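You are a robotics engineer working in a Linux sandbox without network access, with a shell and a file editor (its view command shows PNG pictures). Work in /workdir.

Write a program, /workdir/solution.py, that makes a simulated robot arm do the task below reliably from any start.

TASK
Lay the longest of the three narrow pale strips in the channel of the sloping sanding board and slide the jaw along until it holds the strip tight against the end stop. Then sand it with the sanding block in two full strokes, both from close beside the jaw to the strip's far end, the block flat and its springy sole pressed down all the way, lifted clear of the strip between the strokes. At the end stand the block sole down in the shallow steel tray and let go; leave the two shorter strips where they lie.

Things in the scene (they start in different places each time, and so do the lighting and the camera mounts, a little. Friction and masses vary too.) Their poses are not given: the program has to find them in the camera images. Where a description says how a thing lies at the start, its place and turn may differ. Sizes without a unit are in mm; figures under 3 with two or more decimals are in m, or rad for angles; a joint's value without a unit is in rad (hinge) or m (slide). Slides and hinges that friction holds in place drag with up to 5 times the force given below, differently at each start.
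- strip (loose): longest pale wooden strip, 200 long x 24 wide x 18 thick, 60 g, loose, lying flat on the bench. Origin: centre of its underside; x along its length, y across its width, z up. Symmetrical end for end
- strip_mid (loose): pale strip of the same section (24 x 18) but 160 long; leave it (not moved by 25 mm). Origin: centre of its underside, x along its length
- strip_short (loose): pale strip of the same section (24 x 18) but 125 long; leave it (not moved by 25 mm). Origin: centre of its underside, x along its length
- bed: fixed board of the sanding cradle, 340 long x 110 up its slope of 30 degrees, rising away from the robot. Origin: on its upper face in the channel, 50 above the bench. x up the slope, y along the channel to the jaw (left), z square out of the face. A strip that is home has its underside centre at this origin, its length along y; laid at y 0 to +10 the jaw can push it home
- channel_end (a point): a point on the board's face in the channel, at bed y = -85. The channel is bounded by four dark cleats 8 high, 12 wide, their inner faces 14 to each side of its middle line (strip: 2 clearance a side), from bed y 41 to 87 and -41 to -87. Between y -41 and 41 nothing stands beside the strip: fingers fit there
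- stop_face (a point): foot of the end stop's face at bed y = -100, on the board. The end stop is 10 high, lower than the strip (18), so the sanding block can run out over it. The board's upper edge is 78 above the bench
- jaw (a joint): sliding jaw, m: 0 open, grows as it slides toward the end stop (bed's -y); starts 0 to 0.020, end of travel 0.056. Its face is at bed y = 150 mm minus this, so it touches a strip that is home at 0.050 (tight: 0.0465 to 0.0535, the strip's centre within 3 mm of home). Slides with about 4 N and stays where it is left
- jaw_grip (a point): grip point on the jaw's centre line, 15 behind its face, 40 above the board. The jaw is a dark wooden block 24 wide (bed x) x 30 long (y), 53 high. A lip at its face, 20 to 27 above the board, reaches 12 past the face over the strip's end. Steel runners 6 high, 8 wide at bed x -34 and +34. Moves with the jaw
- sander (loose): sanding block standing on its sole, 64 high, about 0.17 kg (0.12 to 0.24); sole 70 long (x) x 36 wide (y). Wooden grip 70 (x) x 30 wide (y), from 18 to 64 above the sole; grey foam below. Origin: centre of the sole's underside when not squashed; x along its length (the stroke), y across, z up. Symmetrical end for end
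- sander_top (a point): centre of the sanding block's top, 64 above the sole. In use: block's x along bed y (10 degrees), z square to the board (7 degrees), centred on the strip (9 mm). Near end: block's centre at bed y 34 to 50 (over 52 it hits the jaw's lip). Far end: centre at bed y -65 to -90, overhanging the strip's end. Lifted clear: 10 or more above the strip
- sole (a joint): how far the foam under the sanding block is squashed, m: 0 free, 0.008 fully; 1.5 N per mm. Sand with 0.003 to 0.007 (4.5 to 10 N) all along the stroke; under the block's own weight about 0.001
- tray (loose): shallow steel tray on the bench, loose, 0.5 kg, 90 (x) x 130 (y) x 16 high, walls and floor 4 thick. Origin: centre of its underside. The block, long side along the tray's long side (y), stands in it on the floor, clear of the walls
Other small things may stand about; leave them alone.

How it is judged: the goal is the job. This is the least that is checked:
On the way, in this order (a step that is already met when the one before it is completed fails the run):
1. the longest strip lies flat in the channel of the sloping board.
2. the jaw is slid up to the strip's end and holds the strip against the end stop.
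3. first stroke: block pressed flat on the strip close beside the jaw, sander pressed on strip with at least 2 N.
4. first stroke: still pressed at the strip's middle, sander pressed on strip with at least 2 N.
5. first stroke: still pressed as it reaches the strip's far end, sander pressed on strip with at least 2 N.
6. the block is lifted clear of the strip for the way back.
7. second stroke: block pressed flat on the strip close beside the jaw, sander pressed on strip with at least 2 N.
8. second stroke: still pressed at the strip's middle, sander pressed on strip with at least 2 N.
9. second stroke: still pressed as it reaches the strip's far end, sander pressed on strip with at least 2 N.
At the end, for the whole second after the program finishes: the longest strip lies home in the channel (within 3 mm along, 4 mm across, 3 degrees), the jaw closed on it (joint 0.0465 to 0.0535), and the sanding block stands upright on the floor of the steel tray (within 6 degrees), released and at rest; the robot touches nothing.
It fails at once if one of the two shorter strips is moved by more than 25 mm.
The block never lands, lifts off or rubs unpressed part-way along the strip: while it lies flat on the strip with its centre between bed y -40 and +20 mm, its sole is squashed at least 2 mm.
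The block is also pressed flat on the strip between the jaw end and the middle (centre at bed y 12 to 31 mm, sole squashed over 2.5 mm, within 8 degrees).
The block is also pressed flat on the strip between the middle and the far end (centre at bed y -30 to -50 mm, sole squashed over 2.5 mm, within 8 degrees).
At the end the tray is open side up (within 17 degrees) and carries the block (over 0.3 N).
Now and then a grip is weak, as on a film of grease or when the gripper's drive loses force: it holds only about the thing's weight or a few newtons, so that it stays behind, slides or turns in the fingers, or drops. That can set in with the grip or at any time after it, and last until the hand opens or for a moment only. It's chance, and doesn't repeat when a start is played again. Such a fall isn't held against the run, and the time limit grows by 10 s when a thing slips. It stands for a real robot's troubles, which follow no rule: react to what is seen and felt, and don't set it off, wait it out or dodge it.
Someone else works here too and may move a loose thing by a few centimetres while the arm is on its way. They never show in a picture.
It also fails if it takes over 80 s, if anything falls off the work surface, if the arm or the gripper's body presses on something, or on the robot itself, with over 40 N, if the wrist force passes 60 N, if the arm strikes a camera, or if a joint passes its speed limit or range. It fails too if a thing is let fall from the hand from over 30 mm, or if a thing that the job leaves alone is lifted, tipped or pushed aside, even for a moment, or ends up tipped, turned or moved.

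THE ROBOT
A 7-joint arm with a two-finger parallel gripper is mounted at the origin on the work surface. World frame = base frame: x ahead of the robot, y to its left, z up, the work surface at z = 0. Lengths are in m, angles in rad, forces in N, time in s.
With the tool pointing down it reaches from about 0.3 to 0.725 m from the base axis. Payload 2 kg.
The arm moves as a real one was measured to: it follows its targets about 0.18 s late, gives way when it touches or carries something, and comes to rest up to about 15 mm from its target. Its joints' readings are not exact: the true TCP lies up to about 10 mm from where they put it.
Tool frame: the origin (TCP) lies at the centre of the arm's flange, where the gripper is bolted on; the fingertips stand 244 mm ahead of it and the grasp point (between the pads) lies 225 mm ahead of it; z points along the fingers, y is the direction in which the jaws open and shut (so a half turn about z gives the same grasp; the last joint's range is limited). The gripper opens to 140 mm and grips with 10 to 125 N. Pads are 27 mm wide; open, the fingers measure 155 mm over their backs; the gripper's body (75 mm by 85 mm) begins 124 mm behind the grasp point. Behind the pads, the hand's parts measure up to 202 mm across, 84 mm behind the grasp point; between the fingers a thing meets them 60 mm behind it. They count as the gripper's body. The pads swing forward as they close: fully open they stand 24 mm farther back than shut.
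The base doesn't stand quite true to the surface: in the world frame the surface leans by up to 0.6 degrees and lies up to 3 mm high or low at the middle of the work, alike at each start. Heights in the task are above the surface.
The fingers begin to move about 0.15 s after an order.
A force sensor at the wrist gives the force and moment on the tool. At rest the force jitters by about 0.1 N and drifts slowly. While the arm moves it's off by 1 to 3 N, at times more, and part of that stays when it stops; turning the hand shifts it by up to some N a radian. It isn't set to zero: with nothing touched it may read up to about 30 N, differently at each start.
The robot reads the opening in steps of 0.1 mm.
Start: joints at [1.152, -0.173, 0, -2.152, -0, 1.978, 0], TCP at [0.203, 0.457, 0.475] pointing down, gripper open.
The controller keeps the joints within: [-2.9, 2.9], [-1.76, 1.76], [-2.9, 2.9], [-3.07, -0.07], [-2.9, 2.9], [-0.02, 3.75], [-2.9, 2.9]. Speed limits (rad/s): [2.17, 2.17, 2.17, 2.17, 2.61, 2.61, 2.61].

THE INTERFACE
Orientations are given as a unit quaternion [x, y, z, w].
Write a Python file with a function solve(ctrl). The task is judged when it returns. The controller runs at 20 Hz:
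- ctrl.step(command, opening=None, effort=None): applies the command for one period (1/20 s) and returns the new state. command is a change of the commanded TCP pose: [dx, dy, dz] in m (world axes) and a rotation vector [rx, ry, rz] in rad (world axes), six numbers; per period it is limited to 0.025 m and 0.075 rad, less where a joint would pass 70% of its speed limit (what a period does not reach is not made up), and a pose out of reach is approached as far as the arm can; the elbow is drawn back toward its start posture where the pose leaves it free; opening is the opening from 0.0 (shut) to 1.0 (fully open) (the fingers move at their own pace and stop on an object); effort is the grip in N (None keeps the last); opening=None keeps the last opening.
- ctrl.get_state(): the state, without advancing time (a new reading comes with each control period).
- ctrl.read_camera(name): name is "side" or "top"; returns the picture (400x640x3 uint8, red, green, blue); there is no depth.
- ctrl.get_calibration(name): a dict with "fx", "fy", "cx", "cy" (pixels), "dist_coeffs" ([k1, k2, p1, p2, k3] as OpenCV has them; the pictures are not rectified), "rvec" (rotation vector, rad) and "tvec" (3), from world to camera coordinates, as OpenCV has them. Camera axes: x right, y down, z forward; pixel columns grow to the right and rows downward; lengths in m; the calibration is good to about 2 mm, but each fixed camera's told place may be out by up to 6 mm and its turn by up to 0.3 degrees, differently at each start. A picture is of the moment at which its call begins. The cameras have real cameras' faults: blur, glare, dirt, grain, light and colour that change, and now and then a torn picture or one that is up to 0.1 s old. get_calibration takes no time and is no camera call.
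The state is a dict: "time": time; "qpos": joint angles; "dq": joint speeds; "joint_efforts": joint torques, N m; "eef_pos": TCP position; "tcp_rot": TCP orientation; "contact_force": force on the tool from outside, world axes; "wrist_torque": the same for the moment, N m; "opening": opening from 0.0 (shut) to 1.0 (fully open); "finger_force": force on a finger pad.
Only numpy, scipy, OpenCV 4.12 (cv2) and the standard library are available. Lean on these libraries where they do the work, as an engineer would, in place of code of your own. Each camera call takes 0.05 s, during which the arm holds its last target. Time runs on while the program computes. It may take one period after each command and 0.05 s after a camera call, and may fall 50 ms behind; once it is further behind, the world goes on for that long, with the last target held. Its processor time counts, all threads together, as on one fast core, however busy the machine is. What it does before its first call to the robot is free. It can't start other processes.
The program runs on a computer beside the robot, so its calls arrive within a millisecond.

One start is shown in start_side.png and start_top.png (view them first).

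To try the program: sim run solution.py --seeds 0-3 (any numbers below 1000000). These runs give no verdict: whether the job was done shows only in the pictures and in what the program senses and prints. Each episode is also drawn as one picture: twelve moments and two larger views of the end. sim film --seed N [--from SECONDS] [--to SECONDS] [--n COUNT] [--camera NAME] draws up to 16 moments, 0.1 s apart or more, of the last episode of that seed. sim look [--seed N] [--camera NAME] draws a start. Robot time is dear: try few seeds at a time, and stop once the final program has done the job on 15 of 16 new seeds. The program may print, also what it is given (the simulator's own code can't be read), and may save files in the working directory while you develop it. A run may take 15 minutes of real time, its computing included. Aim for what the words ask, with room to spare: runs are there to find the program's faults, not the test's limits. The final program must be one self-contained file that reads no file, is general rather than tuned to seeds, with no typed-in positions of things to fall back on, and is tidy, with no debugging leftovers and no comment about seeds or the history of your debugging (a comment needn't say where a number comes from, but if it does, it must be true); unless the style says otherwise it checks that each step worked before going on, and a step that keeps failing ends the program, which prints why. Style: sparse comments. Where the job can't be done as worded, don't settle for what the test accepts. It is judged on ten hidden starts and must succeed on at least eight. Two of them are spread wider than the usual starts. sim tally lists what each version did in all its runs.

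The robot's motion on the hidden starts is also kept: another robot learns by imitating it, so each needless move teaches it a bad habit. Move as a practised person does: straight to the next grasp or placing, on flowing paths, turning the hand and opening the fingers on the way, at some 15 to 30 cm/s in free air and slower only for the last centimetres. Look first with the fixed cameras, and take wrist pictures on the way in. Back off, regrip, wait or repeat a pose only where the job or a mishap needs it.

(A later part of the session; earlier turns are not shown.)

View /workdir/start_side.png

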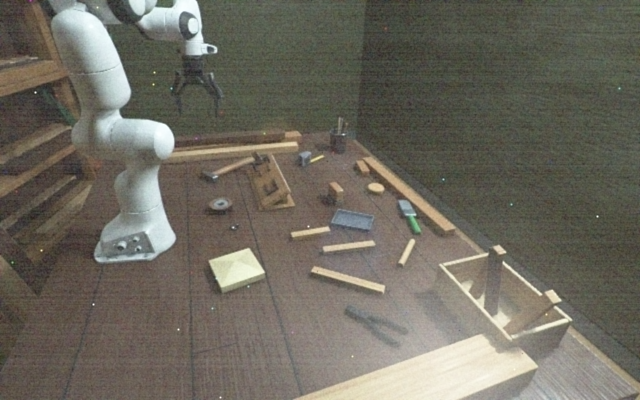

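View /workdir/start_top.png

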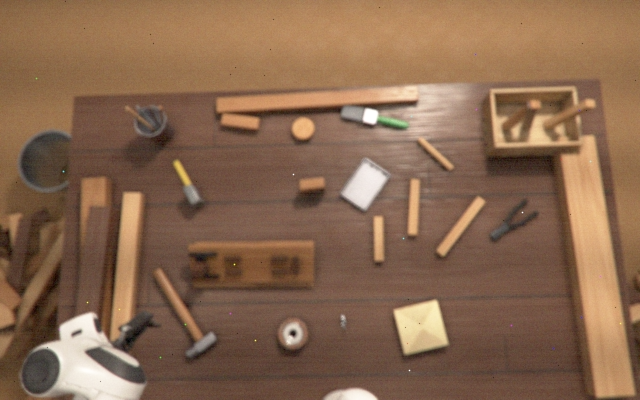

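```bash
cd /workdir; cat > dev/vis.py <<'E'
import cv2
import numpy as np
from scipy.optimize import least_squares
from scipy.spatial.transform import Rotation as Rot

cv2.setNumThreads(1)
MM = 1e-3
EX, EY, EZ = np.eye(3)
SLOPE = Rot.from_euler("y", -30, degrees=True).as_matrix()


class Failure(Exception):
    pass


def turn(v):
    return cv2.Rodrigues(np.asarray(v, float))[0]


def turn_between(a, b):
    return Rot.from_matrix(b @ a.T).as_rotvec()


class Pose:
    def __init__(self, p, R):
        self.p, self.R = np.array(p, float), np.array(R, float)

    @staticmethod
    def flat(x, y, yaw, z=0.0):
        return Pose([x, y, z], turn(yaw * EZ))

    def __matmul__(self, other):
        return Pose(self.p + self.R @ other.p, self.R @ other.R)

    def __call__(self, points):
        return np.asarray(points) @ self.R.T + self.p

    def inv(self):
        return Pose(-self.R.T @ self.p, self.R.T)

    def moved(self, d):
        """Shifted by d[:3] and turned about its own origin by d[3:], in world axes."""
        return Pose(self.p + d[:3], turn(d[3:]) @ self.R)

    def to(self, other):
        return np.r_[other.p - self.p, turn_between(self.R, other.R)]

    @property
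    def yaw(self):
        return np.arctan2(self.R[1, 0], self.R[0, 0])


CORNERS = np.array([[i, j, k] for i in (0, 1) for j in (0, 1) for k in (0, 1)])
FACES = np.array([[0, 1, 3, 2], [4, 5, 7, 6], [0, 1, 5, 4], [2, 3, 7, 6], [0, 2, 6, 4], [1, 3, 7, 5]])


def box(x, y, z):
    """Corners of a box, from its extents in mm."""
    return np.array([x, y, z], float)[np.arange(3), CORNERS] * MM


class Shape:
    """Boxes as (material, corners), drawn in order."""

    def __init__(self, *parts):
        self.points = np.vstack([corners for _, corners in parts])
        self.faces = np.vstack([FACES + 8 * i for i in range(len(parts))])
        self.labels = np.concatenate([1 + 6 * m + np.arange(6) for m, _ in parts])
        self.centres = self.points[self.faces].mean(1)
        self.normals = self.centres - np.repeat([c.mean(0) for _, c in parts], 6, axis=0)


def strip_shape(length):
    return Shape((0, box((-length / 2, length / 2), (-12, 12), (0, 18))))


def bed_shape(g):
    y0,y1,th,bx0,bx1,by0,by1,bh,sw,sl,r0,r1=g
    return Shape(
    (0, box((bx0, bx1), (by0, by1), (-50, -50+bh)) @ SLOPE),
    (4, box((25, 40), (y0+12, y1-12), (-50+bh, -5)) @ SLOPE),
    (1, box((-55, 55), (y0, y1), (-th, 0))),
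    *[(3, box(x, (r0, r1), (0, 6))) for x in ((30, 38), (-38, -30))],
    (3, box((-30, 30), (140, 170), (0, 6))),
    (5, box((-12, 12), (140, 170), (0, 53))),
    *[(2, box(x, y, (0, 8))) for y in ((41, 87), (-87, -41)) for x in ((14, 26), (-26, -14))],
    (2, box((-sw, sw), (-100-sl, -100), (0, 10))))

G0=np.array([-150,190,12,-60,60,-150,190,6,25,20,105,185.])
BED = bed_shape(G0)
STRIPS = {n: strip_shape(n) for n in (200, 160, 125)}
BLOCK = Shape((0, box((-35, 35), (-18, 18), (0, 17))), (1, box((-35, 35), (-15, 15), (17, 63))))
TRAY = Shape((0, box((-45, 45), (-65, 65), (0, 16))), (1, box((-41, 41), (-61, 61), (15.9, 16))))


class Camera:
    def __init__(self, name, cal, blur):
        self.name, self.blur = name, blur
        self.focal = np.array([cal["fx"], cal["fy"]])
        self.centre = np.array([cal["cx"], cal["cy"]])
        self.dist = np.asarray(cal["dist_coeffs"], float)
        self.pose = Pose(np.ravel(cal["tvec"]), turn(np.ravel(cal["rvec"]))).inv()

    def project(self, points, pose=None):
        pose = pose or self.pose
        c = (points - pose.p) @ pose.R
        x, y = c[..., 0] / c[..., 2], c[..., 1] / c[..., 2]
        k1, k2, p1, p2, k3 = self.dist
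        r2 = x * x + y * y
        k = 1 + r2 * (k1 + r2 * (k2 + r2 * k3))
        u = x * k + 2 * p1 * x * y + p2 * (r2 + 2 * x * x)
        v = y * k + 2 * p2 * x * y + p1 * (r2 + 2 * y * y)
        return np.stack([u, v], -1) * self.focal + self.centre


class Picture:
    def __init__(self, camera, frames, hidden=None):
        self.camera = camera
        image = np.median(frames, 0) if len(frames) > 1 else frames[0]
        image = image.astype(np.uint8)
        smooth = cv2.medianBlur(image, 3)
        image = np.where(cv2.absdiff(image, smooth) > 60, smooth, image)
        self.image = cv2.GaussianBlur(image.astype(np.float32), (0, 0), 0.6)
        self.hidden = np.zeros(image.shape[:2], np.uint8) if hidden is None else hidden


def render(camera, shape, pose, origin, size, blur):
    """How much of each pixel of a window the background and each visible kind of face cover."""
    fine = 4
    (w, h), pixels = size, camera.project(pose(shape.points)) - origin
    pixels = np.round(((pixels + 0.5) * fine - 0.5) * 16).astype(np.int32)
    eye = pose.inv()(camera.pose.p)
    shown = np.einsum("ij,ij->i", shape.normals, eye - shape.centres) > 0
    kinds, labels = np.unique(shape.labels[shown], return_inverse=True)
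    canvas = np.zeros((h * fine, w * fine), np.uint8)
    for face, label in zip(shape.faces[shown], labels):
        cv2.fillConvexPoly(canvas, pixels[face], int(label) + 1, cv2.LINE_8, 4)
    cover = np.dstack([cv2.resize(cv2.compare(canvas, k, cv2.CMP_EQ), (w, h), interpolation=cv2.INTER_AREA)
                       for k in range(len(kinds) + 1)])
    return cv2.GaussianBlur(cover.astype(np.float32) / 255, (0, 0), blur)


def compare(picture, shape, pose, soften=0.0, backdrop=None):
    """Compare a shape, with best-fitting face colours, to a picture.

    Returns the normal equations for a change of pose and the share of the contrast explained.
    """
    camera = picture.camera
    points = pose(shape.points)
    pixels = camera.project(points)
    rim = int(4 + 2 * soften)
    lo = np.maximum(pixels.min(0).astype(int) - rim, 0)
    hi = np.minimum(pixels.max(0).astype(int) + rim + 2, picture.image.shape[1::-1])
    nothing = np.zeros((6, 6)), np.zeros(6), np.nan
    if (hi - lo).min() < 4:
        return nothing
    window = np.s_[lo[1]:hi[1], lo[0]:hi[0]]
    cover = render(camera, shape, pose, lo, hi - lo, np.hypot(camera.blur, soften))
    body = cover[..., 0] < 0.5
    free = picture.hidden[window] == 0
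    if (body & free).sum() < max(0.3 * body.sum(), 20):
        return nothing
    disc = cv2.getStructuringElement(cv2.MORPH_ELLIPSE, (2 * rim + 1,) * 2)
    v, u = np.nonzero(cv2.dilate(body.astype(np.uint8), disc).astype(bool) & free)

    def sample(image):
        patch = image[window]
        return (cv2.GaussianBlur(patch, (0, 0), soften) if soften else patch)[v, u].astype(float)

    seen = sample(picture.image)
    uv = (np.c_[u, v] + lo - pixels.mean(0)) / 30
    plane = np.c_[np.ones(len(u)), uv]
    ground = plane if backdrop is None else np.c_[plane, sample(backdrop) / 100]
    share = cover[v, u].astype(float)
    basis = np.c_[share[:, 1:], share[:, :1] * ground, (1 - share[:, :1]) * uv]
    weight = np.ones(len(u))
    for _ in range(3):
        weighted = basis.T * weight
        gram = weighted @ basis + 1e-2 * np.eye(basis.shape[1])
        mean = weight @ seen / weight.sum()
        colours = np.linalg.solve(gram, weighted @ (seen - mean))
        error = seen - mean - basis @ colours
        whiten = np.linalg.cholesky(np.linalg.inv((error.T * weight) @ error / weight.sum() + 2 * np.eye(3)))
        error = error @ whiten
        size = (error ** 2).sum(1)
        weight = 1 / (1 + size / 6)

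    n = share.shape[1] - 1
    colours = colours @ whiten
    behind = ground @ colours[n:n + ground.shape[1]] - uv @ colours[-2:]
    slopes = []
    for axis in (1, 0):
        d = np.gradient(cover, axis=axis)[v, u]
        slopes.append(d[:, 1:] @ colours[:n] + d[:, :1] * behind)
    nudges = 1e-4 * np.stack([np.broadcast_to(e, points.shape) for e in np.eye(3)]
                             + [np.cross(e, points - pose.p) for e in np.eye(3)])
    flow = (camera.project(points + nudges) - pixels) / 1e-4
    flow = np.linalg.pinv(np.c_[np.ones(len(pixels)), (pixels - pixels.mean(0)) / 30], 1e-3) @ flow
    jac = -sum(s[:, :, None] * (plane @ flow[:, :, i].T)[:, None] for i, s in enumerate(slopes)).reshape(-1, 6)
    weighted = jac.T * np.repeat(weight, 3)
    blank = (seen - ground @ np.linalg.lstsq(ground, seen, rcond=None)[0]) @ whiten
    return weighted @ jac, weighted @ error.ravel(), 1 - size.sum() / max((blank ** 2).sum(), 1e-6)


ON_BENCH = np.array([0.05, 0.05, 1e-6, 1e-6, 1e-6, 1.0])


def fit(pictures, shape, pose, spread=ON_BENCH, steps=(2, 2, 1, 1, 0, 0, 0), backdrops=None):
    """Refine a pose from coarse to fine; spread is how far each of its six values may be out."""
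    start, prior = pose, np.diag(30 / np.asarray(spread) ** 2)
    for soften in steps:
        parts = [compare(p, shape, pose, soften, backdrops and backdrops[p.camera.name]) for p in pictures]
        step = np.linalg.solve(sum(p[0] for p in parts) + prior,
                               sum(p[1] for p in parts) + prior @ pose.to(start))
        pose = pose.moved(step)
    return pose, np.array([p[2] for p in parts])


CELL = 0.004


def plan_view(picture, z, area):
    """The picture as seen straight from above on the level z; rows run along x, columns along y."""
    x, y = np.meshgrid(np.arange(*area[0], CELL), np.arange(*area[1], CELL), indexing="ij")
    where = picture.camera.project(np.dstack([x, y, np.full_like(x, z)])).astype(np.float32)
    return cv2.remap(picture.image, where, None, cv2.INTER_LINEAR, borderMode=cv2.BORDER_REPLICATE)


def rectangles(feature, area, length, width, yaws, count):
    """The best places for a rectangle that stands out from its surroundings on all sides."""
    h, w = feature.shape
    side = int(np.hypot(h, w))
    long, wide = length / CELL, width / CELL
    best, best_yaw = np.full((h, w), -np.inf, np.float32), np.zeros((h, w))
    for yaw in yaws:
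        M = cv2.getRotationMatrix2D((w / 2, h / 2), -np.degrees(yaw), 1)
        M[:, 2] += (side - w) / 2, (side - h) / 2
        upright = cv2.warpAffine(feature, M, (side, side), borderMode=cv2.BORDER_REPLICATE)
        along = cv2.blur(upright, (1, int(long / 3) | 1))
        across = cv2.blur(upright, (int(wide * 0.7) | 1, 3))

        def at(image, row, column):
            return np.roll(image, (-round(row), -round(column)), (0, 1))

        sides = [at(along, 0, s * (wide / 2 - 1.6)) - at(along, 0, s * (wide / 2 + 1.6)) for s in (-1, 1)]
        flank = np.minimum(*sides)
        edges = [at(flank, k * long / 3, 0) for k in (-1, 0, 1)]
        edges += [at(across, s * (long / 2 - 2), 0) - at(across, s * (long / 2 + 2), 0) for s in (-1, 1)]
        score = np.min(edges, 0) + 0.5 * np.mean(edges, 0)
        score = cv2.warpAffine(score, M, (w, h), flags=cv2.WARP_INVERSE_MAP | cv2.INTER_LINEAR)
        best_yaw[score > best] = yaw
        best = np.maximum(best, score)
    found = []
    for _ in range(count):
        _, score, _, (j, i) = cv2.minMaxLoc(best)
        found.append((area[0][0] + i * CELL, area[1][0] + j * CELL, best_yaw[i, j], score))
        cv2.circle(best, (j, i), 8, -1e9, -1)
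    return found

def pale(rgb): return np.log(rgb[..., 1] + 8)
def woody(rgb): return rgb[..., 0] - rgb[..., 2]
def woody2(rgb): return rgb[..., 0] + .3*rgb[...,1] - rgb[..., 2]
def steely(rgb): return np.log((rgb[..., 2] + 8) / (rgb[..., 0] + 8))
E
cat > dev/t1.py <<'E'
import sys,glob,pickle,time;sys.path.insert(0,'dev')
from vis import *
np.set_printoptions(precision=3,suppress=True,linewidth=200)
AREA=((0.24,0.86),(-0.56,0.52))
half=np.radians(np.arange(0,180,7.5))
out={}
for f in sorted(glob.glob('data/s0*')):
    d=pickle.load(open(f,'rb'))
    cams={n:Camera(n,d['cal'][n],b) for n,b in(('top',1.4),('side',.9))}
    pics={n:Picture(cams[n],d[n][:3]) for n in cams}
    print(f);res={}
    for name,shape,z,feat,L,W,yaws,cnt in[('bed',BED,.05,woody2,.11,.34,np.radians(np.arange(-24,25,3)),2),
      *[(n,STRIPS[n],.018,pale,n*MM,.024,half,2) for n in STRIPS],('tray',TRAY,.016,steely,.09,.13,half,2),('block',BLOCK,.063,woody2,.07,.03,half[::2],5)]:
        t=time.process_time()
        c=rectangles(feat(plan_view(pics['top'],z,AREA)),AREA,L,W,yaws,cnt);t1=time.process_time()-t
        o=[]
        for x,y,yaw,s in c:
            p=Pose.flat(x,y,yaw)
            if name=='bed':p=p@Pose([0,-.02,.05],SLOPE)
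            a,sa=fit([pics['top']],shape,p);b,sb=fit([pics['side']],shape,a)
            o.append((a,b,sa[0],sb[0],s))
        res[name]=o
        print('  ',name,'%.0f/%.0fms'%(t1*1e3,1e3*(time.process_time()-t-t1)/cnt),' | '.join('(%.3f %.3f %.0f) s%.2f t%.2f s%.2f d%s'%(*a.p[:2],np.degrees(a.yaw),s,sa,sb,np.round(a.to(b)[[0,1,5]]*[1e3,1e3,57.3],1)) for a,b,sa,sb,s in o[:3]))
    out[f]=res
pickle.dump(out,open('data/t1.pk','wb'))
E
OPENBLAS_NUM_THREADS=1 python3 dev/t1.py
```

```text
data/s000.pkl
   bed 38/145ms (0.500 -0.044 3) s15.18 t0.21 s0.46 d[-2.   3.4  0.4] | (0.524 0.022 3) s6.70 t0.30 s0.37 d[-7.2 -7.5 -2.5]
   200 46/32ms (0.510 -0.330 45) s1.00 t0.99 s0.89 d[ 0.2  1.7 -0.1] | (0.579 -0.200 1) s0.28 t0.78 s0.66 d[ 0.7  0.5 -1.4]
   160 48/27ms (0.560 -0.200 1) s1.09 t0.99 s0.84 d[-0.  -0.4 -0.9] | (0.698 0.468 31) s0.34 t0.57 s0.44 d[-17.5 -16.7  12. ]
   125 43/25ms (0.363 -0.305 163) s0.98 t0.98 s0.93 d[ 1.3  0.9 -0.3] | (0.788 -0.325 57) s0.67 t0.94 s0.79 d[-2.5 -3.5 -0.5]
   tray 41/35ms (0.589 0.291 62) s0.27 t0.95 s0.57 d[ 1.7 -0.4 -7.2] | (0.575 0.271 59) s0.05 t0.54 s0.45 d[-2.7 -8.  -5.1]
   block 21/27ms (0.700 0.463 34) s55.15 t0.71 s0.53 d[-5.8 -3.  -9.1] | (0.711 -0.034 27) s47.74 t0.92 s0.59 d[-0.2 -3.5 11. ] | (0.461 -0.363 44) s38.35 t0.76 s0.63 d[ 0.9 -3.  -0.5]
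data/s001.pkl
   bed 31/143ms (0.427 -0.003 -6) s34.13 t0.74 s0.84 d[ 1.8 -0.3  0.3] | (0.465 -0.011 -5) s9.75 t0.25 s0.45 d[-9.3 -1.5  0.4]
   200 40/29ms (0.577 -0.281 -1) s0.85 t0.97 s0.83 d[ 4.  -1.   0.9] | (0.822 -0.195 74) s0.30 t0.34 s0.49 d[ 0.6 -2.3 -2.7]
   160 42/25ms (0.510 -0.341 169) s0.92 t0.98 s0.90 d[ 1.8 -0.9  0.2] | (0.629 0.417 60) s0.33 t0.65 s0.61 d[-0.1 -3.7  2.1]
   125 40/24ms (0.577 -0.217 170) s0.87 t0.98 s0.80 d[ 2.2 -0.2 -0.2] | (0.772 -0.306 49) s0.75 t0.92 s0.82 d[ 2.   2.3 -0.5]
   tray 38/41ms (0.599 -0.085 1) s0.30 t0.90 s0.88 d[2.9 2.2 0.6] | (0.331 0.355 23) s0.06 t0.32 s0.40 d[ 5.1 14.1  0.7]
   block 22/27ms (0.592 0.124 146) s71.28 t0.92 s0.90 d[ 5.6  0.7 -2.9] | (0.635 0.433 59) s66.88 t0.74 s0.64 d[ -1.6  -7.  -13. ] | (0.540 -0.337 171) s43.69 t0.69 s0.47 d[2.8 1.2 1. ]
data/s002.pkl
   bed 38/137ms (0.509 0.126 -6) s24.61 t0.78 s0.83 d[-6.1 -9.3  0.1] | (0.493 0.064 -8) s8.57 t0.38 s0.56 d[ 2.4 16.5  1.2]
   200 41/27ms (0.480 -0.204 75) s0.90 t0.99 s0.97 d[-4.1 -6.8  0.2] | (0.601 -0.130 173) s0.45 t0.75 s0.56 d[-4.4 -7.6  0.2]
   160 46/26ms (0.624 -0.132 172) s0.97 t0.99 s0.93 d[-5.8 -8.3 -0.3] | (0.732 0.467 26) s0.41 t0.69 s0.46 d[ -8.7 -10.2   7.5]
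   125 42/27ms (0.560 -0.344 7) s0.95 t0.98 s0.89 d[-4.6 -5.5 -0.2] | (0.726 -0.304 33) s0.67 t0.92 s0.81 d[-0.8 -0.9 -1. ]
   tray 44/47ms (0.712 0.092 135) s0.22 t0.93 s0.77 d[-3.9 -2.6  3.2] | (0.245 -0.213 11) s0.06 t0.77 s0.69 d[ 0.3  0.7 -2.4]
   block 23/26ms (0.737 0.460 30) s96.30 t0.72 s0.64 d[-3.1  2.8 -8.1] | (0.629 -0.010 91) s82.89 t0.97 s0.79 d[ -6.6 -10.7   4. ] | (0.457 -0.253 74) s45.20 t0.69 s0.62 d[-0.8  3.2  4.8]
data/s003.pkl
   bed 34/153ms (0.403 0.223 6) s29.18 t0.79 s0.69 d[ 3.3 -8.6 -0.2] | (0.602 -0.158 -23) s9.84 t0.03 s0.28 d[-5.7  0.2 -0.2]
   200 42/28ms (0.470 -0.080 9) s0.76 t0.98 s0.83 d[ 0.8  3.2 -1.7] | (0.763 -0.279 62) s0.27 t0.49 s0.45 d[-0.2 -3.4  0.5]
   160 45/26ms (0.514 -0.276 173) s0.88 t0.99 s0.79 d[6.7 3.3 0.1] | (0.704 0.446 35) s0.54 t0.73 s0.44 d[ -3.2 -18.4   3.9]
   125 48/24ms (0.589 -0.216 -2) s0.90 t0.99 s0.89 d[ 5.6  4.7 -1.1] | (0.744 -0.310 61) s0.73 t0.92 s0.79 d[-2.5 -9.9  0.1]
   tray 44/39ms (0.638 0.233 14) s0.23 t0.95 s0.74 d[ 4.7 -3.2 -0.3] | (0.391 0.347 4) s0.06 t0.27 s0.41 d[  1.2 -25.1   2.9]
   block 22/26ms (0.714 0.447 36) s84.81 t0.77 s0.67 d[ 3.4 -1.4 -6.6] | (0.653 0.077 144) s74.43 t0.97 s0.71 d[  5.7 -14.7  -4.1] | (0.597 -0.210 0) s41.35 t0.68 s0.52 d[ 1.2  0.8 -4.9]
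data/s004.pkl
   bed 32/132ms (0.423 0.197 -6) s10.41 t0.75 s0.63 d[-1.6  0.6 -0.1] | (0.423 0.298 -2) s8.29 t0.23 s0.35 d[ -8.2 -10.6   0.5]
   200 41/33ms (0.452 -0.164 38) s0.74 t0.99 s0.89 d[-1.2 -3.3 -0.1] | (0.725 -0.561 89) s0.46 t0.63 s0.20 d[ 2.4  0.4 -4.1]
   160 36/27ms (0.494 -0.347 1) s0.88 t0.99 s0.82 d[ 0.9 -3.4 -0.2] | (0.683 0.413 34) s0.44 t0.79 s0.47 d[-15.9 -22.1   8.2]
   125 42/26ms (0.601 -0.232 -3) s0.86 t0.99 s0.83 d[ 1.7 -8.1  0.1] | (0.784 -0.307 50) s0.62 t0.85 s0.81 d[ 0.  -1.7 -0. ]
   tray 46/39ms (0.693 0.155 147) s0.32 t0.96 s0.86 d[-3.1 -6.9  0.7] | (0.719 0.164 65) s0.06 t0.37 s0.34 d[ 5.4 -8.9  5.1]
   block 21/28ms (0.554 0.103 19) s61.06 t0.98 s0.84 d[ 2.8 -9.7 -2.7] | (0.613 -0.229 -1) s38.49 t0.73 s0.48 d[-2.9 -1.8 -3.2] | (0.527 -0.332 -178) s36.26 t0.69 s0.47 d[ 2.9  0.7 -2.9]
data/s005.pkl
   bed 34/137ms (0.473 0.195 -3) s13.85 t0.84 s0.75 d[-1.1 -1.8  0.6] | (0.470 0.126 -3) s8.72 t0.43 s0.51 d[ 4.7 11.4  0.5]
   200 39/31ms (0.388 -0.348 131) s0.70 t0.99 s0.86 d[ 0.4 -1.7  0.6] | (0.825 -0.179 75) s0.30 t0.29 s0.42 d[ 0.9 14.4 -1.4]
   160 38/23ms (0.536 -0.169 12) s0.81 t0.98 s0.91 d[0.5 1.8 0.7] | (0.714 0.452 16) s0.63 t0.68 s0.43 d[-10.1  -3.3   9.7]
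   125 36/23ms (0.522 -0.282 9) s0.96 t0.96 s0.92 d[ 2.  -0.2 -0.9] | (0.780 -0.317 44) s0.80 t0.93 s0.82 d[2.6 0.6 0.2]
   tray 39/33ms (0.705 -0.039 171) s0.29 t0.98 s0.92 d[0.8 4.1 0.7] | (0.311 0.519 99) s0.05 t0.20 s0.44 d[8.1 3.8 8.1]
   block 18/24ms (0.728 0.444 21) s73.44 t0.75 s0.62 d[-3.  -2.3  0.9] | (0.598 0.293 82) s52.13 t0.94 s0.72 d[-1.  12.5  6.6] | (0.780 -0.291 45) s26.81 t0.54 s0.37 d[ 3.9 -2.6 -9.6]
data/s006.pkl
   bed 27/125ms (0.421 0.173 -1) s31.60 t0.87 s0.80 d[1.8 5.4 0.1] | (0.380 0.169 1) s12.12 t0.20 s0.47 d[12.3  4.5  0.1]
   200 39/34ms (0.647 -0.151 29) s0.88 t0.98 s0.96 d[ 2.7  6.1 -0.1] | (0.736 -0.551 90) s0.25 t0.59 s0.24 d[-1.   1.9 -2.4]
   160 42/28ms (0.489 -0.353 15) s0.94 t0.97 s0.93 d[ 1.5  4.7 -0.4] | (0.719 0.456 58) s0.44 t0.70 s0.46 d[-9.4  3.6 13.2]
   125 39/26ms (0.656 -0.260 9) s0.95 t0.98 s0.95 d[ 1.6  5.4 -0.5] | (0.777 -0.337 45) s0.80 t0.90 s0.81 d[ 6.7  2.1 -0.8]
   tray 37/34ms (0.647 0.005 19) s0.26 t0.91 s0.89 d[ 2.3  7.4 -2.5] | (0.431 0.350 -2) s0.06 t0.26 s0.22 d[ -7.9 -41.2  -1.2]
   block 20/25ms (0.717 0.460 59) s64.98 t0.69 s0.48 d[ 11.4  -0.5 -40.8] | (0.662 0.267 150) s48.43 t0.93 s0.79 d[ 3.2  0.8 -5.2] | (0.591 -0.170 30) s39.83 t0.64 s0.54 d[ 8.8  1.2 -8.3]
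data/s007.pkl
   bed 28/128ms (0.409 0.225 -4) s11.92 t0.75 s0.63 d[-6.2 -0.3  0.1] | (0.411 0.263 -3) s8.32 t0.33 s0.51 d[ -7.5 -22.3  -0.3]
   200 38/27ms (0.608 -0.227 75) s0.94 t0.98 s0.90 d[-1.   3.8  0.3] | (0.293 0.484 107) s0.27 t0.13 s0.48 d[-5.  22.3 -4.8]
   160 44/23ms (0.491 -0.108 -0) s0.99 t0.99 s0.95 d[-5.2  3.1 -0.1] | (0.708 0.445 32) s0.72 t0.69 s0.59 d[-19.3 -13.4   3.5]
   125 38/23ms (0.507 -0.200 171) s1.11 t0.99 s0.94 d[-5.2  3.  -0.4] | (0.708 0.445 32) s0.77 t0.82 s0.63 d[-12.9  -4.5  -1.1]
   tray 40/38ms (0.585 0.215 102) s0.30 t0.94 s0.83 d[-0.6  4.4 -0.9] | (0.248 -0.216 12) s0.07 t0.76 s0.70 d[-2.2  9.1 -0.2]
   block 22/24ms (0.712 0.443 30) s76.85 t0.71 s0.63 d[ -1.1   4.9 -10.4] | (0.548 0.064 162) s53.75 t0.92 s0.78 d[-2.8  1.3 -0. ] | (0.581 -0.275 75) s43.75 t0.72 s0.52 d[-3.6 -6.2 10.9]
data/s008.pkl
   bed 33/133ms (0.426 0.090 4) s19.73 t0.78 s0.77 d[-0.7 -2.   0.1] | (0.415 0.199 5) s10.95 t0.12 s0.30 d[-4.6  0.5  1.1]
   200 43/31ms (0.418 -0.280 171) s0.93 t0.98 s0.97 d[-0.7 -2.3 -0.3] | (0.730 -0.562 90) s0.40 t0.52 s0.14 d[-1.2 -6.9 -4.9]
   160 39/26ms (0.476 -0.384 170) s0.90 t0.98 s0.98 d[-1.  -2.2 -0.1] | (0.735 0.437 20) s0.66 t0.77 s0.49 d[ -9.  -10.9   0.6]
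   125 40/22ms (0.563 -0.204 164) s1.07 t0.99 s0.97 d[-2.4 -3.9 -0.1] | (0.743 -0.330 48) s0.66 t0.92 s0.90 d[-2.9 -1.5  0.6]
   tray 40/35ms (0.609 0.002 174) s0.41 t0.97 s0.94 d[-1.2 -5.7 -0.3] | (0.836 0.526 131) s0.07 t0.13 s0.16 d[-9.8 13.4 21.9]
   block 24/26ms (0.755 0.437 19) s67.24 t0.74 s0.66 d[-0.9  4.  -4.4] | (0.671 0.229 11) s58.35 t0.98 s0.92 d[ -3.  -10.7   5.4] | (0.577 -0.200 165) s33.80 t0.78 s0.49 d[ 1.8  1.8 -0.6]
data/s009.pkl
   bed 27/126ms (0.427 0.174 4) s45.79 t0.66 s0.75 d[-13.7  -6.6   0.8] | (0.425 0.212 4) s12.10 t0.23 s0.69 d[-11.4 -27.7   0.5]
   200 38/28ms (0.644 -0.268 156) s0.73 t0.97 s0.90 d[-13.6  -3.4  -0.2] | (0.418 -0.148 -1) s0.24 t0.77 s0.65 d[-0.4 -4.2  0.2]
   160 45/26ms (0.439 -0.148 -1) s0.80 t0.98 s0.96 d[-10.9  -4.7   0.2] | (0.682 0.487 41) s0.31 t0.68 s0.58 d[-18.4 -21.6   7.4]
   125 37/22ms (0.491 -0.301 2) s0.75 t0.97 s0.95 d[-10.2  -5.5   0.1] | (0.777 -0.324 45) s0.69 t0.91 s0.88 d[-8.4 -7.3  0.4]
   tray 37/41ms (0.674 0.220 32) s0.39 t0.93 s0.87 d[-8.7  0.7 -0.9] | (0.253 -0.209 11) s0.11 t0.77 s0.74 d[-7.8  1.8 -0.5]
   block 20/23ms (0.693 0.490 44) s45.95 t0.74 s0.63 d[-7.2 -6.6  6. ] | (0.693 0.036 2) s39.81 t0.92 s0.65 d[-11.2  -5.9   8.3] | (0.465 0.328 95) s22.40 t0.51 s0.33 d[ 6.5  2.1 22.2]
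data/s010.pkl
   bed 31/135ms (0.491 0.197 -12) s11.97 t0.50 s0.32 d[-1.9 -2.1  1.9] | (0.462 0.055 -5) s7.32 t0.06 s0.28 d[ 5.  14.2  1.6]
   200 41/29ms (0.522 -0.125 118) s1.02 t0.99 s0.98 d[ 3.5  4.  -0.2] | (0.652 0.490 56) s0.38 t0.68 s0.36 d[-13.  -30.4   6.7]
   160 40/26ms (0.522 -0.281 175) s1.00 t0.99 s0.99 d[ 5.2  2.1 -0. ] | (0.637 0.464 54) s0.61 t0.73 s0.62 d[ -2.3 -13.7   5.8]
   125 39/25ms (0.688 -0.213 14) s0.99 t0.98 s0.98 d[ 6.   1.2 -0.1] | (0.739 -0.323 62) s0.78 t0.92 s0.84 d[ 2.9  5.9 -0.4]
   tray 41/36ms (0.624 0.027 169) s0.29 t0.97 s0.85 d[1.1 6.  1.5] | (0.864 -0.070 166) s0.06 t0.21 s0.47 d[ 4.3 -6.7  4.7]
   block 20/27ms (0.638 0.467 54) s95.78 t0.74 s0.69 d[  0.   -7.7 -17.3] | (0.613 0.211 163) s76.73 t0.98 s0.81 d[ 6.3  4.6 -0.3] | (0.542 -0.175 118) s39.33 t0.77 s0.45 d[-2.5  3.7 13.7]
data/s011.pkl
   bed 32/135ms (0.443 0.164 -7) s20.14 t0.81 s0.77 d[ 3.2  4.1 -0.2] | (0.435 0.215 2) s13.86 t0.22 s0.42 d[  1.3 -17.8  -1.1]
   200 43/34ms (0.643 -0.271 123) s0.35 t0.97 s0.88 d[7.4 3.2 0.2] | (0.721 -0.560 90) s0.27 t0.57 s0.17 d[-2.6 11.1  1.9]
   160 43/27ms (0.456 -0.133 9) s0.45 t0.94 s0.96 d[7.5 5.4 0.1] | (0.710 0.460 41) s0.25 t0.68 s0.58 d[-1.5 -3.8  3.1]
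   125 42/25ms (0.583 -0.369 -0) s0.51 t0.94 s0.94 d[11.9  1.5 -0.2] | (0.770 -0.315 60) s0.50 t0.89 s0.80 d[7.3 8.1 0.7]
   tray 43/36ms (0.648 0.102 80) s0.21 t0.97 s0.89 d[6.6 6.1 0.9] | (0.489 0.347 89) s0.04 t0.19 s0.29 d[-25.1 -16.3  -2.8]
   block 20/26ms (0.716 0.464 41) s63.02 t0.75 s0.58 d[ -5.2  -1.3 -11.5] | (0.585 -0.089 109) s43.79 t0.93 s0.85 d[9.5 3.  2.2] | (0.851 -0.551 49) s25.05 t0.44 s0.45 d[-8.2 -1.4  0.7]
data/s012.pkl
   bed 31/182ms (0.426 0.198 -4) s23.13 t0.73 s0.72 d[-7.1 -3.   0.9] | (0.443 -0.489 -18) s15.92 t0.16 s0.22 d[ 4.  -2.6  1.2]
   200 37/26ms (0.601 -0.065 86) s0.65 t0.98 s0.98 d[-2.1 -3.4  0.5] | (0.434 0.453 9) s0.24 t0.84 s0.17 d[-1.9  2.7 -0.2]
   160 42/27ms (0.528 -0.340 164) s0.80 t0.96 s0.94 d[-2.5 -1.9  0.2] | (0.743 0.458 22) s0.42 t0.70 s0.50 d[-23.  -21.4   9.3]
   125 39/22ms (0.624 -0.268 -1) s0.78 t0.97 s0.95 d[-3.4 -2.1  0.1] | (0.740 0.457 21) s0.51 t0.77 s0.55 d[-8.1 -6.7  7.9]
   tray 43/35ms (0.601 0.317 162) s0.22 t0.95 s0.85 d[-1.   3.6 -0.5] | (0.562 0.299 87) s0.07 t0.57 s0.52 d[-3.4 10.7 -1.4]
   block 23/26ms (0.745 0.451 23) s76.28 t0.72 s0.76 d[-2.7  6.  -4. ] | (0.691 0.064 112) s60.41 t0.96 s0.91 d[-5.4 -4.5 -2.5] | (0.347 0.426 8) s41.25 t0.72 s0.53 d[-9.1 -0.1 -6.5]
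data/s013.pkl
   bed 35/130ms (0.495 0.230 -3) s9.19 t0.25 s0.55 d[ -4.3 -26.5   0.5] | (0.519 0.423 -6) s7.46 t0.18 s0.24 d[-7.1 -6.8 -1.1]
   200 41/29ms (0.424 -0.138 80) s0.61 t0.99 s0.87 d[ -5.9 -10.2   0.1] | (0.772 -0.275 51) s0.24 t0.33 s0.44 d[-2.6 -1.2 -1. ]
   160 46/25ms (0.636 -0.276 12) s0.71 t0.99 s0.86 d[-10.5  -7.3  -0.3] | (0.719 0.464 30) s0.43 t0.65 s0.35 d[-16.7  -8.3   9.7]
   125 44/25ms (0.494 -0.349 164) s0.81 t0.99 s0.77 d[-5.7 -0.7  0.4] | (0.750 -0.305 49) s0.52 t0.87 s0.74 d[-5.6 -5.6  0.1]
   tray 42/38ms (0.682 0.011 143) s0.28 t0.94 s0.91 d[-6.6 -4.5 -1.4] | (0.504 0.379 3) s0.08 t0.37 s0.29 d[-9.9  7.5 11.4]
   block 24/28ms (0.721 0.457 32) s58.61 t0.64 s0.62 d[-11.9  -3.9  -4.7] | (0.621 0.202 154) s46.30 t0.89 s0.82 d[ -7.9 -11.2   3.3] | (0.471 -0.329 -15) s33.01 t0.73 s0.68 d[ 0.7  1.  -2.6]
data/s014.pkl
   bed 32/151ms (0.457 0.106 5) s20.37 t0.62 s0.66 d[-7.6 -9.6  0.7] | (0.485 -0.039 11) s11.50 t0.09 s0.30 d[-4.3 -4.4 -0. ]
   200 39/31ms (0.588 -0.292 57) s0.51 t0.96 s0.95 d[-5.2 -9.6 -0.2] | (0.448 -0.242 168) s0.30 t0.77 s0.67 d[-6.6 -6.9 -0.5]
   160 42/27ms (0.426 -0.236 168) s0.73 t0.97 s0.75 d[-2.8 -6.1 -0.7] | (0.698 0.445 33) s0.39 t0.70 s0.50 d[-18.1 -18.    3.5]
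   125 40/24ms (0.552 -0.156 13) s0.75 t0.97 s0.86 d[-3.6 -6.2 -0.7] | (0.696 0.445 34) s0.53 t0.80 s0.64 d[-16.  -16.5  -2.8]
   tray 43/36ms (0.714 0.061 174) s0.24 t0.95 s0.92 d[-3.1 -6.4 -0.1] | (0.730 0.085 93) s0.06 t0.44 s0.42 d[  2.4 -22.1  -6.2]
   block 21/25ms (0.598 0.091 16) s62.97 t0.94 s0.79 d[ -4.4 -10.4  -0.8] | (0.703 0.444 32) s58.78 t0.70 s0.68 d[-1.8 -1.6 -8.8] | (0.382 -0.221 168) s36.44 t0.76 s0.59 d[ 1.7 -1.4  0.5]
data/s015.pkl
   bed 33/164ms (0.472 0.255 -6) s10.59 t0.73 s0.63 d[-1.1 -3.5  0.1] | (0.456 -0.295 -2) s6.37 t0.21 s0.05 d[-0.4 -2.9 -0.2]
   200 42/36ms (0.511 -0.358 85) s0.68 t0.98 s0.95 d[-1.8 -4.4  0.2] | (0.755 -0.558 90) s0.28 t0.49 s0.39 d[1.6 0.7 4.6]
   160 49/25ms (0.447 -0.128 3) s0.80 t0.98 s0.98 d[-1.5 -4.3 -0.5] | (0.728 0.389 15) s0.56 t0.71 s0.58 d[-14.1 -13.8   1. ]
   125 39/23ms (0.529 -0.187 33) s0.77 t0.96 s0.96 d[-2.2 -4.3 -0.2] | (0.730 0.390 15) s0.59 t0.76 s0.66 d[-5.5 -9.4 -2.1]
   tray 40/41ms (0.591 -0.028 137) s0.35 t0.96 s0.93 d[-2.  -6.2 -0.2] | (0.247 -0.214 12) s0.07 t0.76 s0.73 d[ 1.6  5.1 -3.6]
   block 23/26ms (0.739 0.384 14) s80.97 t0.70 s0.71 d[ 3.4  2.  -1.7] | (0.650 0.152 146) s66.57 t0.97 s0.92 d[-1.6 -9.6 -1.5] | (0.503 -0.190 33) s31.83 t0.65 s0.31 d[-2.7  1.2 -2. ]
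data/s016.pkl
   bed 30/132ms (0.436 0.119 -2) s32.46 t0.72 s0.76 d[3.9 3.8 0.2] | (0.445 -0.032 5) s14.79 t0.08 s0.24 d[ 1.8 -3.8  0. ]
   200 38/28ms (0.589 -0.140 12) s0.80 t0.97 s0.71 d[ 4.5 -2.6  0.7] | (0.453 0.397 17) s0.30 t0.75 s0.27 d[13.7  5.8 -0.3]
   160 41/28ms (0.495 -0.308 4) s0.82 t0.97 s0.97 d[ 6.3 -0.7  0.4] | (0.654 0.443 45) s0.63 t0.76 s0.58 d[-6.  -6.8 -1.5]
   125 47/25ms (0.518 -0.215 13) s0.83 t0.96 s0.96 d[4.4 0.6 0.4] | (0.766 -0.327 66) s0.62 t0.88 s0.90 d[1.1 4.6 0.9]
   tray 45/40ms (0.640 0.034 -3) s0.39 t0.96 s0.91 d[ 6.  -0.5  0.7] | (0.242 -0.219 11) s0.11 t0.79 s0.57 d[-0.9  4.3 -3.7]
   block 22/26ms (0.572 0.247 55) s82.12 t0.95 s0.82 d[ 4.  -2.1  4.2] | (0.661 0.450 46) s78.16 t0.69 s0.59 d[ -1.8  -2.1 -21.9] | (0.528 -0.147 13) s37.03 t0.72 s0.30 d[ 8.5 -2.3 -2.4]
data/s017.pkl
   bed 30/153ms (0.429 -0.017 -2) s25.68 t0.84 s0.71 d[ 5.7 -2.6 -0.3] | (0.503 0.216 21) s9.47 t0.03 s0.12 d[-13.1  -9.3  -5.3]
   200 44/32ms (0.382 -0.358 53) s0.59 t0.96 s0.85 d[ 4.  -0.7 -0.6] | (0.602 -0.109 18) s0.40 t0.74 s0.61 d[ 5.5 -3.9 -0.2]
   160 43/27ms (0.622 -0.104 18) s0.76 t0.98 s0.94 d[ 5.9 -7.   0. ] | (0.676 0.445 17) s0.38 t0.67 s0.52 d[ -7.1 -15.3   7.5]
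   125 45/25ms (0.558 -0.228 173) s0.88 t0.98 s0.94 d[ 7.1 -7.5 -0.1] | (0.742 -0.317 32) s0.62 t0.91 s0.68 d[12.6  7.8 -0.3]
   tray 42/38ms (0.620 0.031 27) s0.36 t0.96 s0.84 d[ 4.2 -3.1 -0.1] | (0.637 0.036 29) s0.05 t0.53 s0.81 d[-6.1 -4.1 -2.8]
   block 21/26ms (0.687 0.432 23) s57.17 t0.61 s0.54 d[-0.8  2.2 -6. ] | (0.624 0.230 28) s51.21 t0.89 s0.69 d[ 5.7 -6.6  6.5] | (0.345 -0.395 51) s32.64 t0.77 s0.47 d[ 4.1 -5.2 -4.7]
data/s018.pkl
   bed 31/189ms (0.477 0.061 -2) s16.24 t0.39 s0.70 d[ 2.7  1.6 -4.1] | (0.658 -0.490 -7) s6.80 t0.24 s0.22 d[-7.5  3.5  0.9]
   200 52/33ms (0.569 -0.235 144) s0.76 t0.98 s0.89 d[ 0.6  0.3 -0.3] | (0.748 0.480 28) s0.32 t0.44 s0.35 d[-14.6  -1.6   7.4]
   160 56/26ms (0.628 -0.144 7) s0.82 t0.99 s0.91 d[-0.2  2.7 -0.1] | (0.735 0.472 27) s0.28 t0.69 s0.47 d[-8.   2.2  6.6]
   125 52/28ms (0.499 -0.284 170) s0.59 t0.98 s0.96 d[-0.2  2.2 -0.2] | (0.732 -0.329 33) s0.54 t0.92 s0.80 d[ 0.7 -0.2  0.3]
   tray 40/45ms (0.677 0.080 166) s0.35 t0.96 s0.93 d[ 0.6  5.  -0.4] | (0.249 -0.211 11) s0.11 t0.82 s0.62 d[-0.2  5.3  0.5]
   block 24/28ms (0.671 0.250 29) s72.87 t0.97 s0.91 d[0.1 6.1 2.2] | (0.736 0.466 28) s59.84 t0.70 s0.49 d[-0.8  8.6 -9.6] | (0.759 0.479 30) s37.18 t0.60 s0.61 d[ 4.7  3.2 -4.3]
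data/s019.pkl
   bed 30/136ms (0.532 0.135 -6) s32.46 t0.84 s0.77 d[-1.1 -2.2  0.5] | (0.540 0.253 -1) s11.58 t0.29 s0.29 d[ -7.9 -15.9   0.1]
   200 47/33ms (0.425 -0.160 31) s0.81 t0.99 s0.97 d[-3.2 -4.  -0. ] | (0.626 -0.327 10) s0.29 t0.54 s0.50 d[-17.2  -4.3   0.7]
   160 44/27ms (0.555 -0.336 11) s0.76 t0.98 s0.85 d[-2.2 -2.3 -0.2] | (0.674 0.397 32) s0.59 t0.77 s0.49 d[ -0.3 -14.5   7.5]
   125 38/28ms (0.536 -0.236 2) s0.96 t0.98 s0.93 d[-2.7 -3.9 -0.4] | (0.768 -0.293 45) s0.65 t0.90 s0.82 d[-0.8 -1.4 -0.2]
   tray 43/39ms (0.697 -0.067 21) s0.29 t0.97 s0.94 d[-0.4 -6.3  0.2] | (0.712 -0.064 25) s0.05 t0.68 s0.88 d[-3.  -2.3 -2.9]
   block 22/26ms (0.686 0.401 31) s63.74 t0.71 s0.66 d[-2.2  1.1 -2.8] | (0.669 0.087 97) s63.26 t0.96 s0.93 d[-3.3 -4.6 -1.1] | (0.544 -0.229 -177) s37.12 t0.71 s0.47 d[ 0.2 -0.5 -1.6]
data/s020.pkl
   bed 30/133ms (0.436 0.208 0) s41.30 t0.89 s0.77 d[-2.3 -7.4 -0.1] | (0.437 0.254 0) s20.53 t0.34 s0.68 d[ -3.  -34.5  -0.3]
   200 38/33ms (0.475 -0.267 51) s0.74 t0.95 s0.98 d[-1.1 -1.1 -0.3] | (0.734 -0.558 91) s0.37 t0.64 s0.29 d[ 1.4  9.1 -1.9]
   160 41/26ms (0.550 -0.347 12) s0.73 t0.94 s0.97 d[-4.8 -0.7  0.1] | (0.663 0.431 48) s0.65 t0.76 s0.62 d[ -9.8 -24.    5. ]
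   125 47/25ms (0.533 -0.136 5) s0.81 t0.96 s0.92 d[-2.8 -2.9  0.3] | (0.726 -0.339 36) s0.65 t0.92 s0.85 d[-2.7  0.8 -0.4]
   tray 39/37ms (0.607 -0.006 111) s0.24 t0.96 s0.94 d[-5.6 -4.   1.2] | (0.586 -0.052 -2) s0.05 t0.32 s0.51 d[-6.  -4.5 -5.3]
   block 21/24ms (0.674 0.441 47) s83.22 t0.71 s0.76 d[-3.6  1.2 -4.2] | (0.709 0.090 76) s63.08 t0.97 s0.81 d[ -6.2 -10.2  -8.1] | (0.580 -0.324 13) s38.17 t0.67 s0.45 d[-0.7 -1.4 -1.8]
data/s021.pkl
   bed 31/164ms (0.450 0.146 -6) s20.03 t0.79 s0.59 d[-11.1 -14.2   0.6] | (0.577 -0.242 14) s8.95 t0.21 s0.29 d[ 1.6 -0.8  0.1]
   200 38/33ms (0.549 -0.306 105) s1.09 t0.99 s0.82 d[-3.3  2.7  0. ] | (0.537 -0.262 104) s0.30 t0.57 s0.41 d[-1.2 -1.3  0.4]
   160 43/27ms (0.455 -0.097 28) s0.92 t0.99 s0.93 d[-11.9 -14.6  -0.3] | (0.736 0.487 37) s0.42 t0.72 s0.28 d[ 8.   9.6 -1.7]
   125 43/25ms (0.566 -0.161 5) s0.84 t0.99 s0.71 d[-5.   4.9  2.1] | (0.772 -0.322 57) s0.61 t0.91 s0.81 d[-3.  -2.8 -0.1]
   tray 45/42ms (0.713 0.091 146) s0.38 t0.98 s0.87 d[-1.   2.4 -1.3] | (0.740 0.099 60) s0.07 t0.37 s0.37 d[ -8.3 -25.1   0.2]
   block 23/29ms (0.566 0.005 52) s73.04 t0.96 s0.72 d[-10.7 -16.8  -4. ] | (0.735 0.483 38) s46.58 t0.67 s0.61 d[-18.   -8.4  -5.1] | (0.525 -0.246 104) s42.77 t0.77 s0.31 d[  2.5 -10.2   2.3]
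data/s022.pkl
   bed 35/135ms (0.435 0.138 2) s18.11 t0.59 s0.74 d[-0.2  2.2  0.3] | (0.435 0.238 1) s7.66 t0.19 s0.23 d[-5.8 -4.7  2.6]
   200 48/33ms (0.571 -0.293 50) s0.87 t0.97 s0.93 d[ 2.2 -0.2  0.3] | (0.822 -0.177 75) s0.37 t0.40 s0.36 d[ 3.5 -4.8  1.2]
   160 48/28ms (0.543 -0.144 164) s0.93 t0.95 s0.93 d[ 0.3  3.3 -0.7] | (0.582 -0.277 50) s0.32 t0.86 s0.73 d[-2.8 -6.   0.3]
   125 47/27ms (0.780 -0.305 55) s0.62 t0.81 s0.80 d[-0.7 -2.3  1.3] | (0.473 -0.233 15) s0.55 t0.95 s0.94 d[1.4 0.2 0.1]
   tray 41/35ms (0.676 0.043 29) s0.32 t0.92 s0.90 d[ 2.5  1.3 -0.9] | (0.636 0.054 99) s0.07 t0.41 s0.55 d[ 9.  -0.7 14.3]
   block 23/29ms (0.643 0.243 4) s47.26 t0.94 s0.82 d[1.9 3.9 3.4] | (0.601 -0.240 51) s36.78 t0.78 s0.37 d[-11.4 -18.6  -3.3] | (0.570 -0.149 164) s35.13 t0.76 s0.61 d[ 2.5  0.9 -1.8]
data/s023.pkl
   bed 31/146ms (0.453 0.182 -6) s10.91 t0.74 s0.58 d[-8.7 -4.2  1.6] | (0.491 0.105 11) s7.54 t0.06 s0.14 d[6.5 1.3 1.9]
   200 45/35ms (0.500 -0.243 84) s0.49 t0.95 s0.91 d[-1.9 -0.9  0.7] | (0.834 -0.477 2) s0.28 t0.55 s0.08 d[ 5.  15.2 11. ]
   160 47/33ms (0.582 -0.032 3) s0.78 t0.98 s0.97 d[-7.3 -2.   0.3] | (0.751 -0.547 90) s0.41 t0.51 s0.49 d[ 1.7 -4.8  2.8]
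   125 49/28ms (0.605 -0.220 11) s0.69 t0.98 s0.98 d[-5.7 -2.9  0.3] | (0.737 0.467 43) s0.65 t0.78 s0.57 d[-9.9 -1.5  2.6]
   tray 49/50ms (0.656 0.148 148) s0.30 t0.96 s0.91 d[-8.4 -4.5 -0.2] | (0.776 -0.509 138) s0.08 t0.19 s0.07 d[-4.  -7.6 12.3]
   block 26/29ms (0.745 0.474 41) s52.30 t0.70 s0.68 d[ -6.    1.8 -13.8] | (0.704 -0.067 66) s37.12 t0.90 s0.77 d[-8.4 -6.5 -2. ] | (0.612 -0.028 -177) s35.13 t0.79 s0.51 d[-4.2 -0.  -5.4]
```

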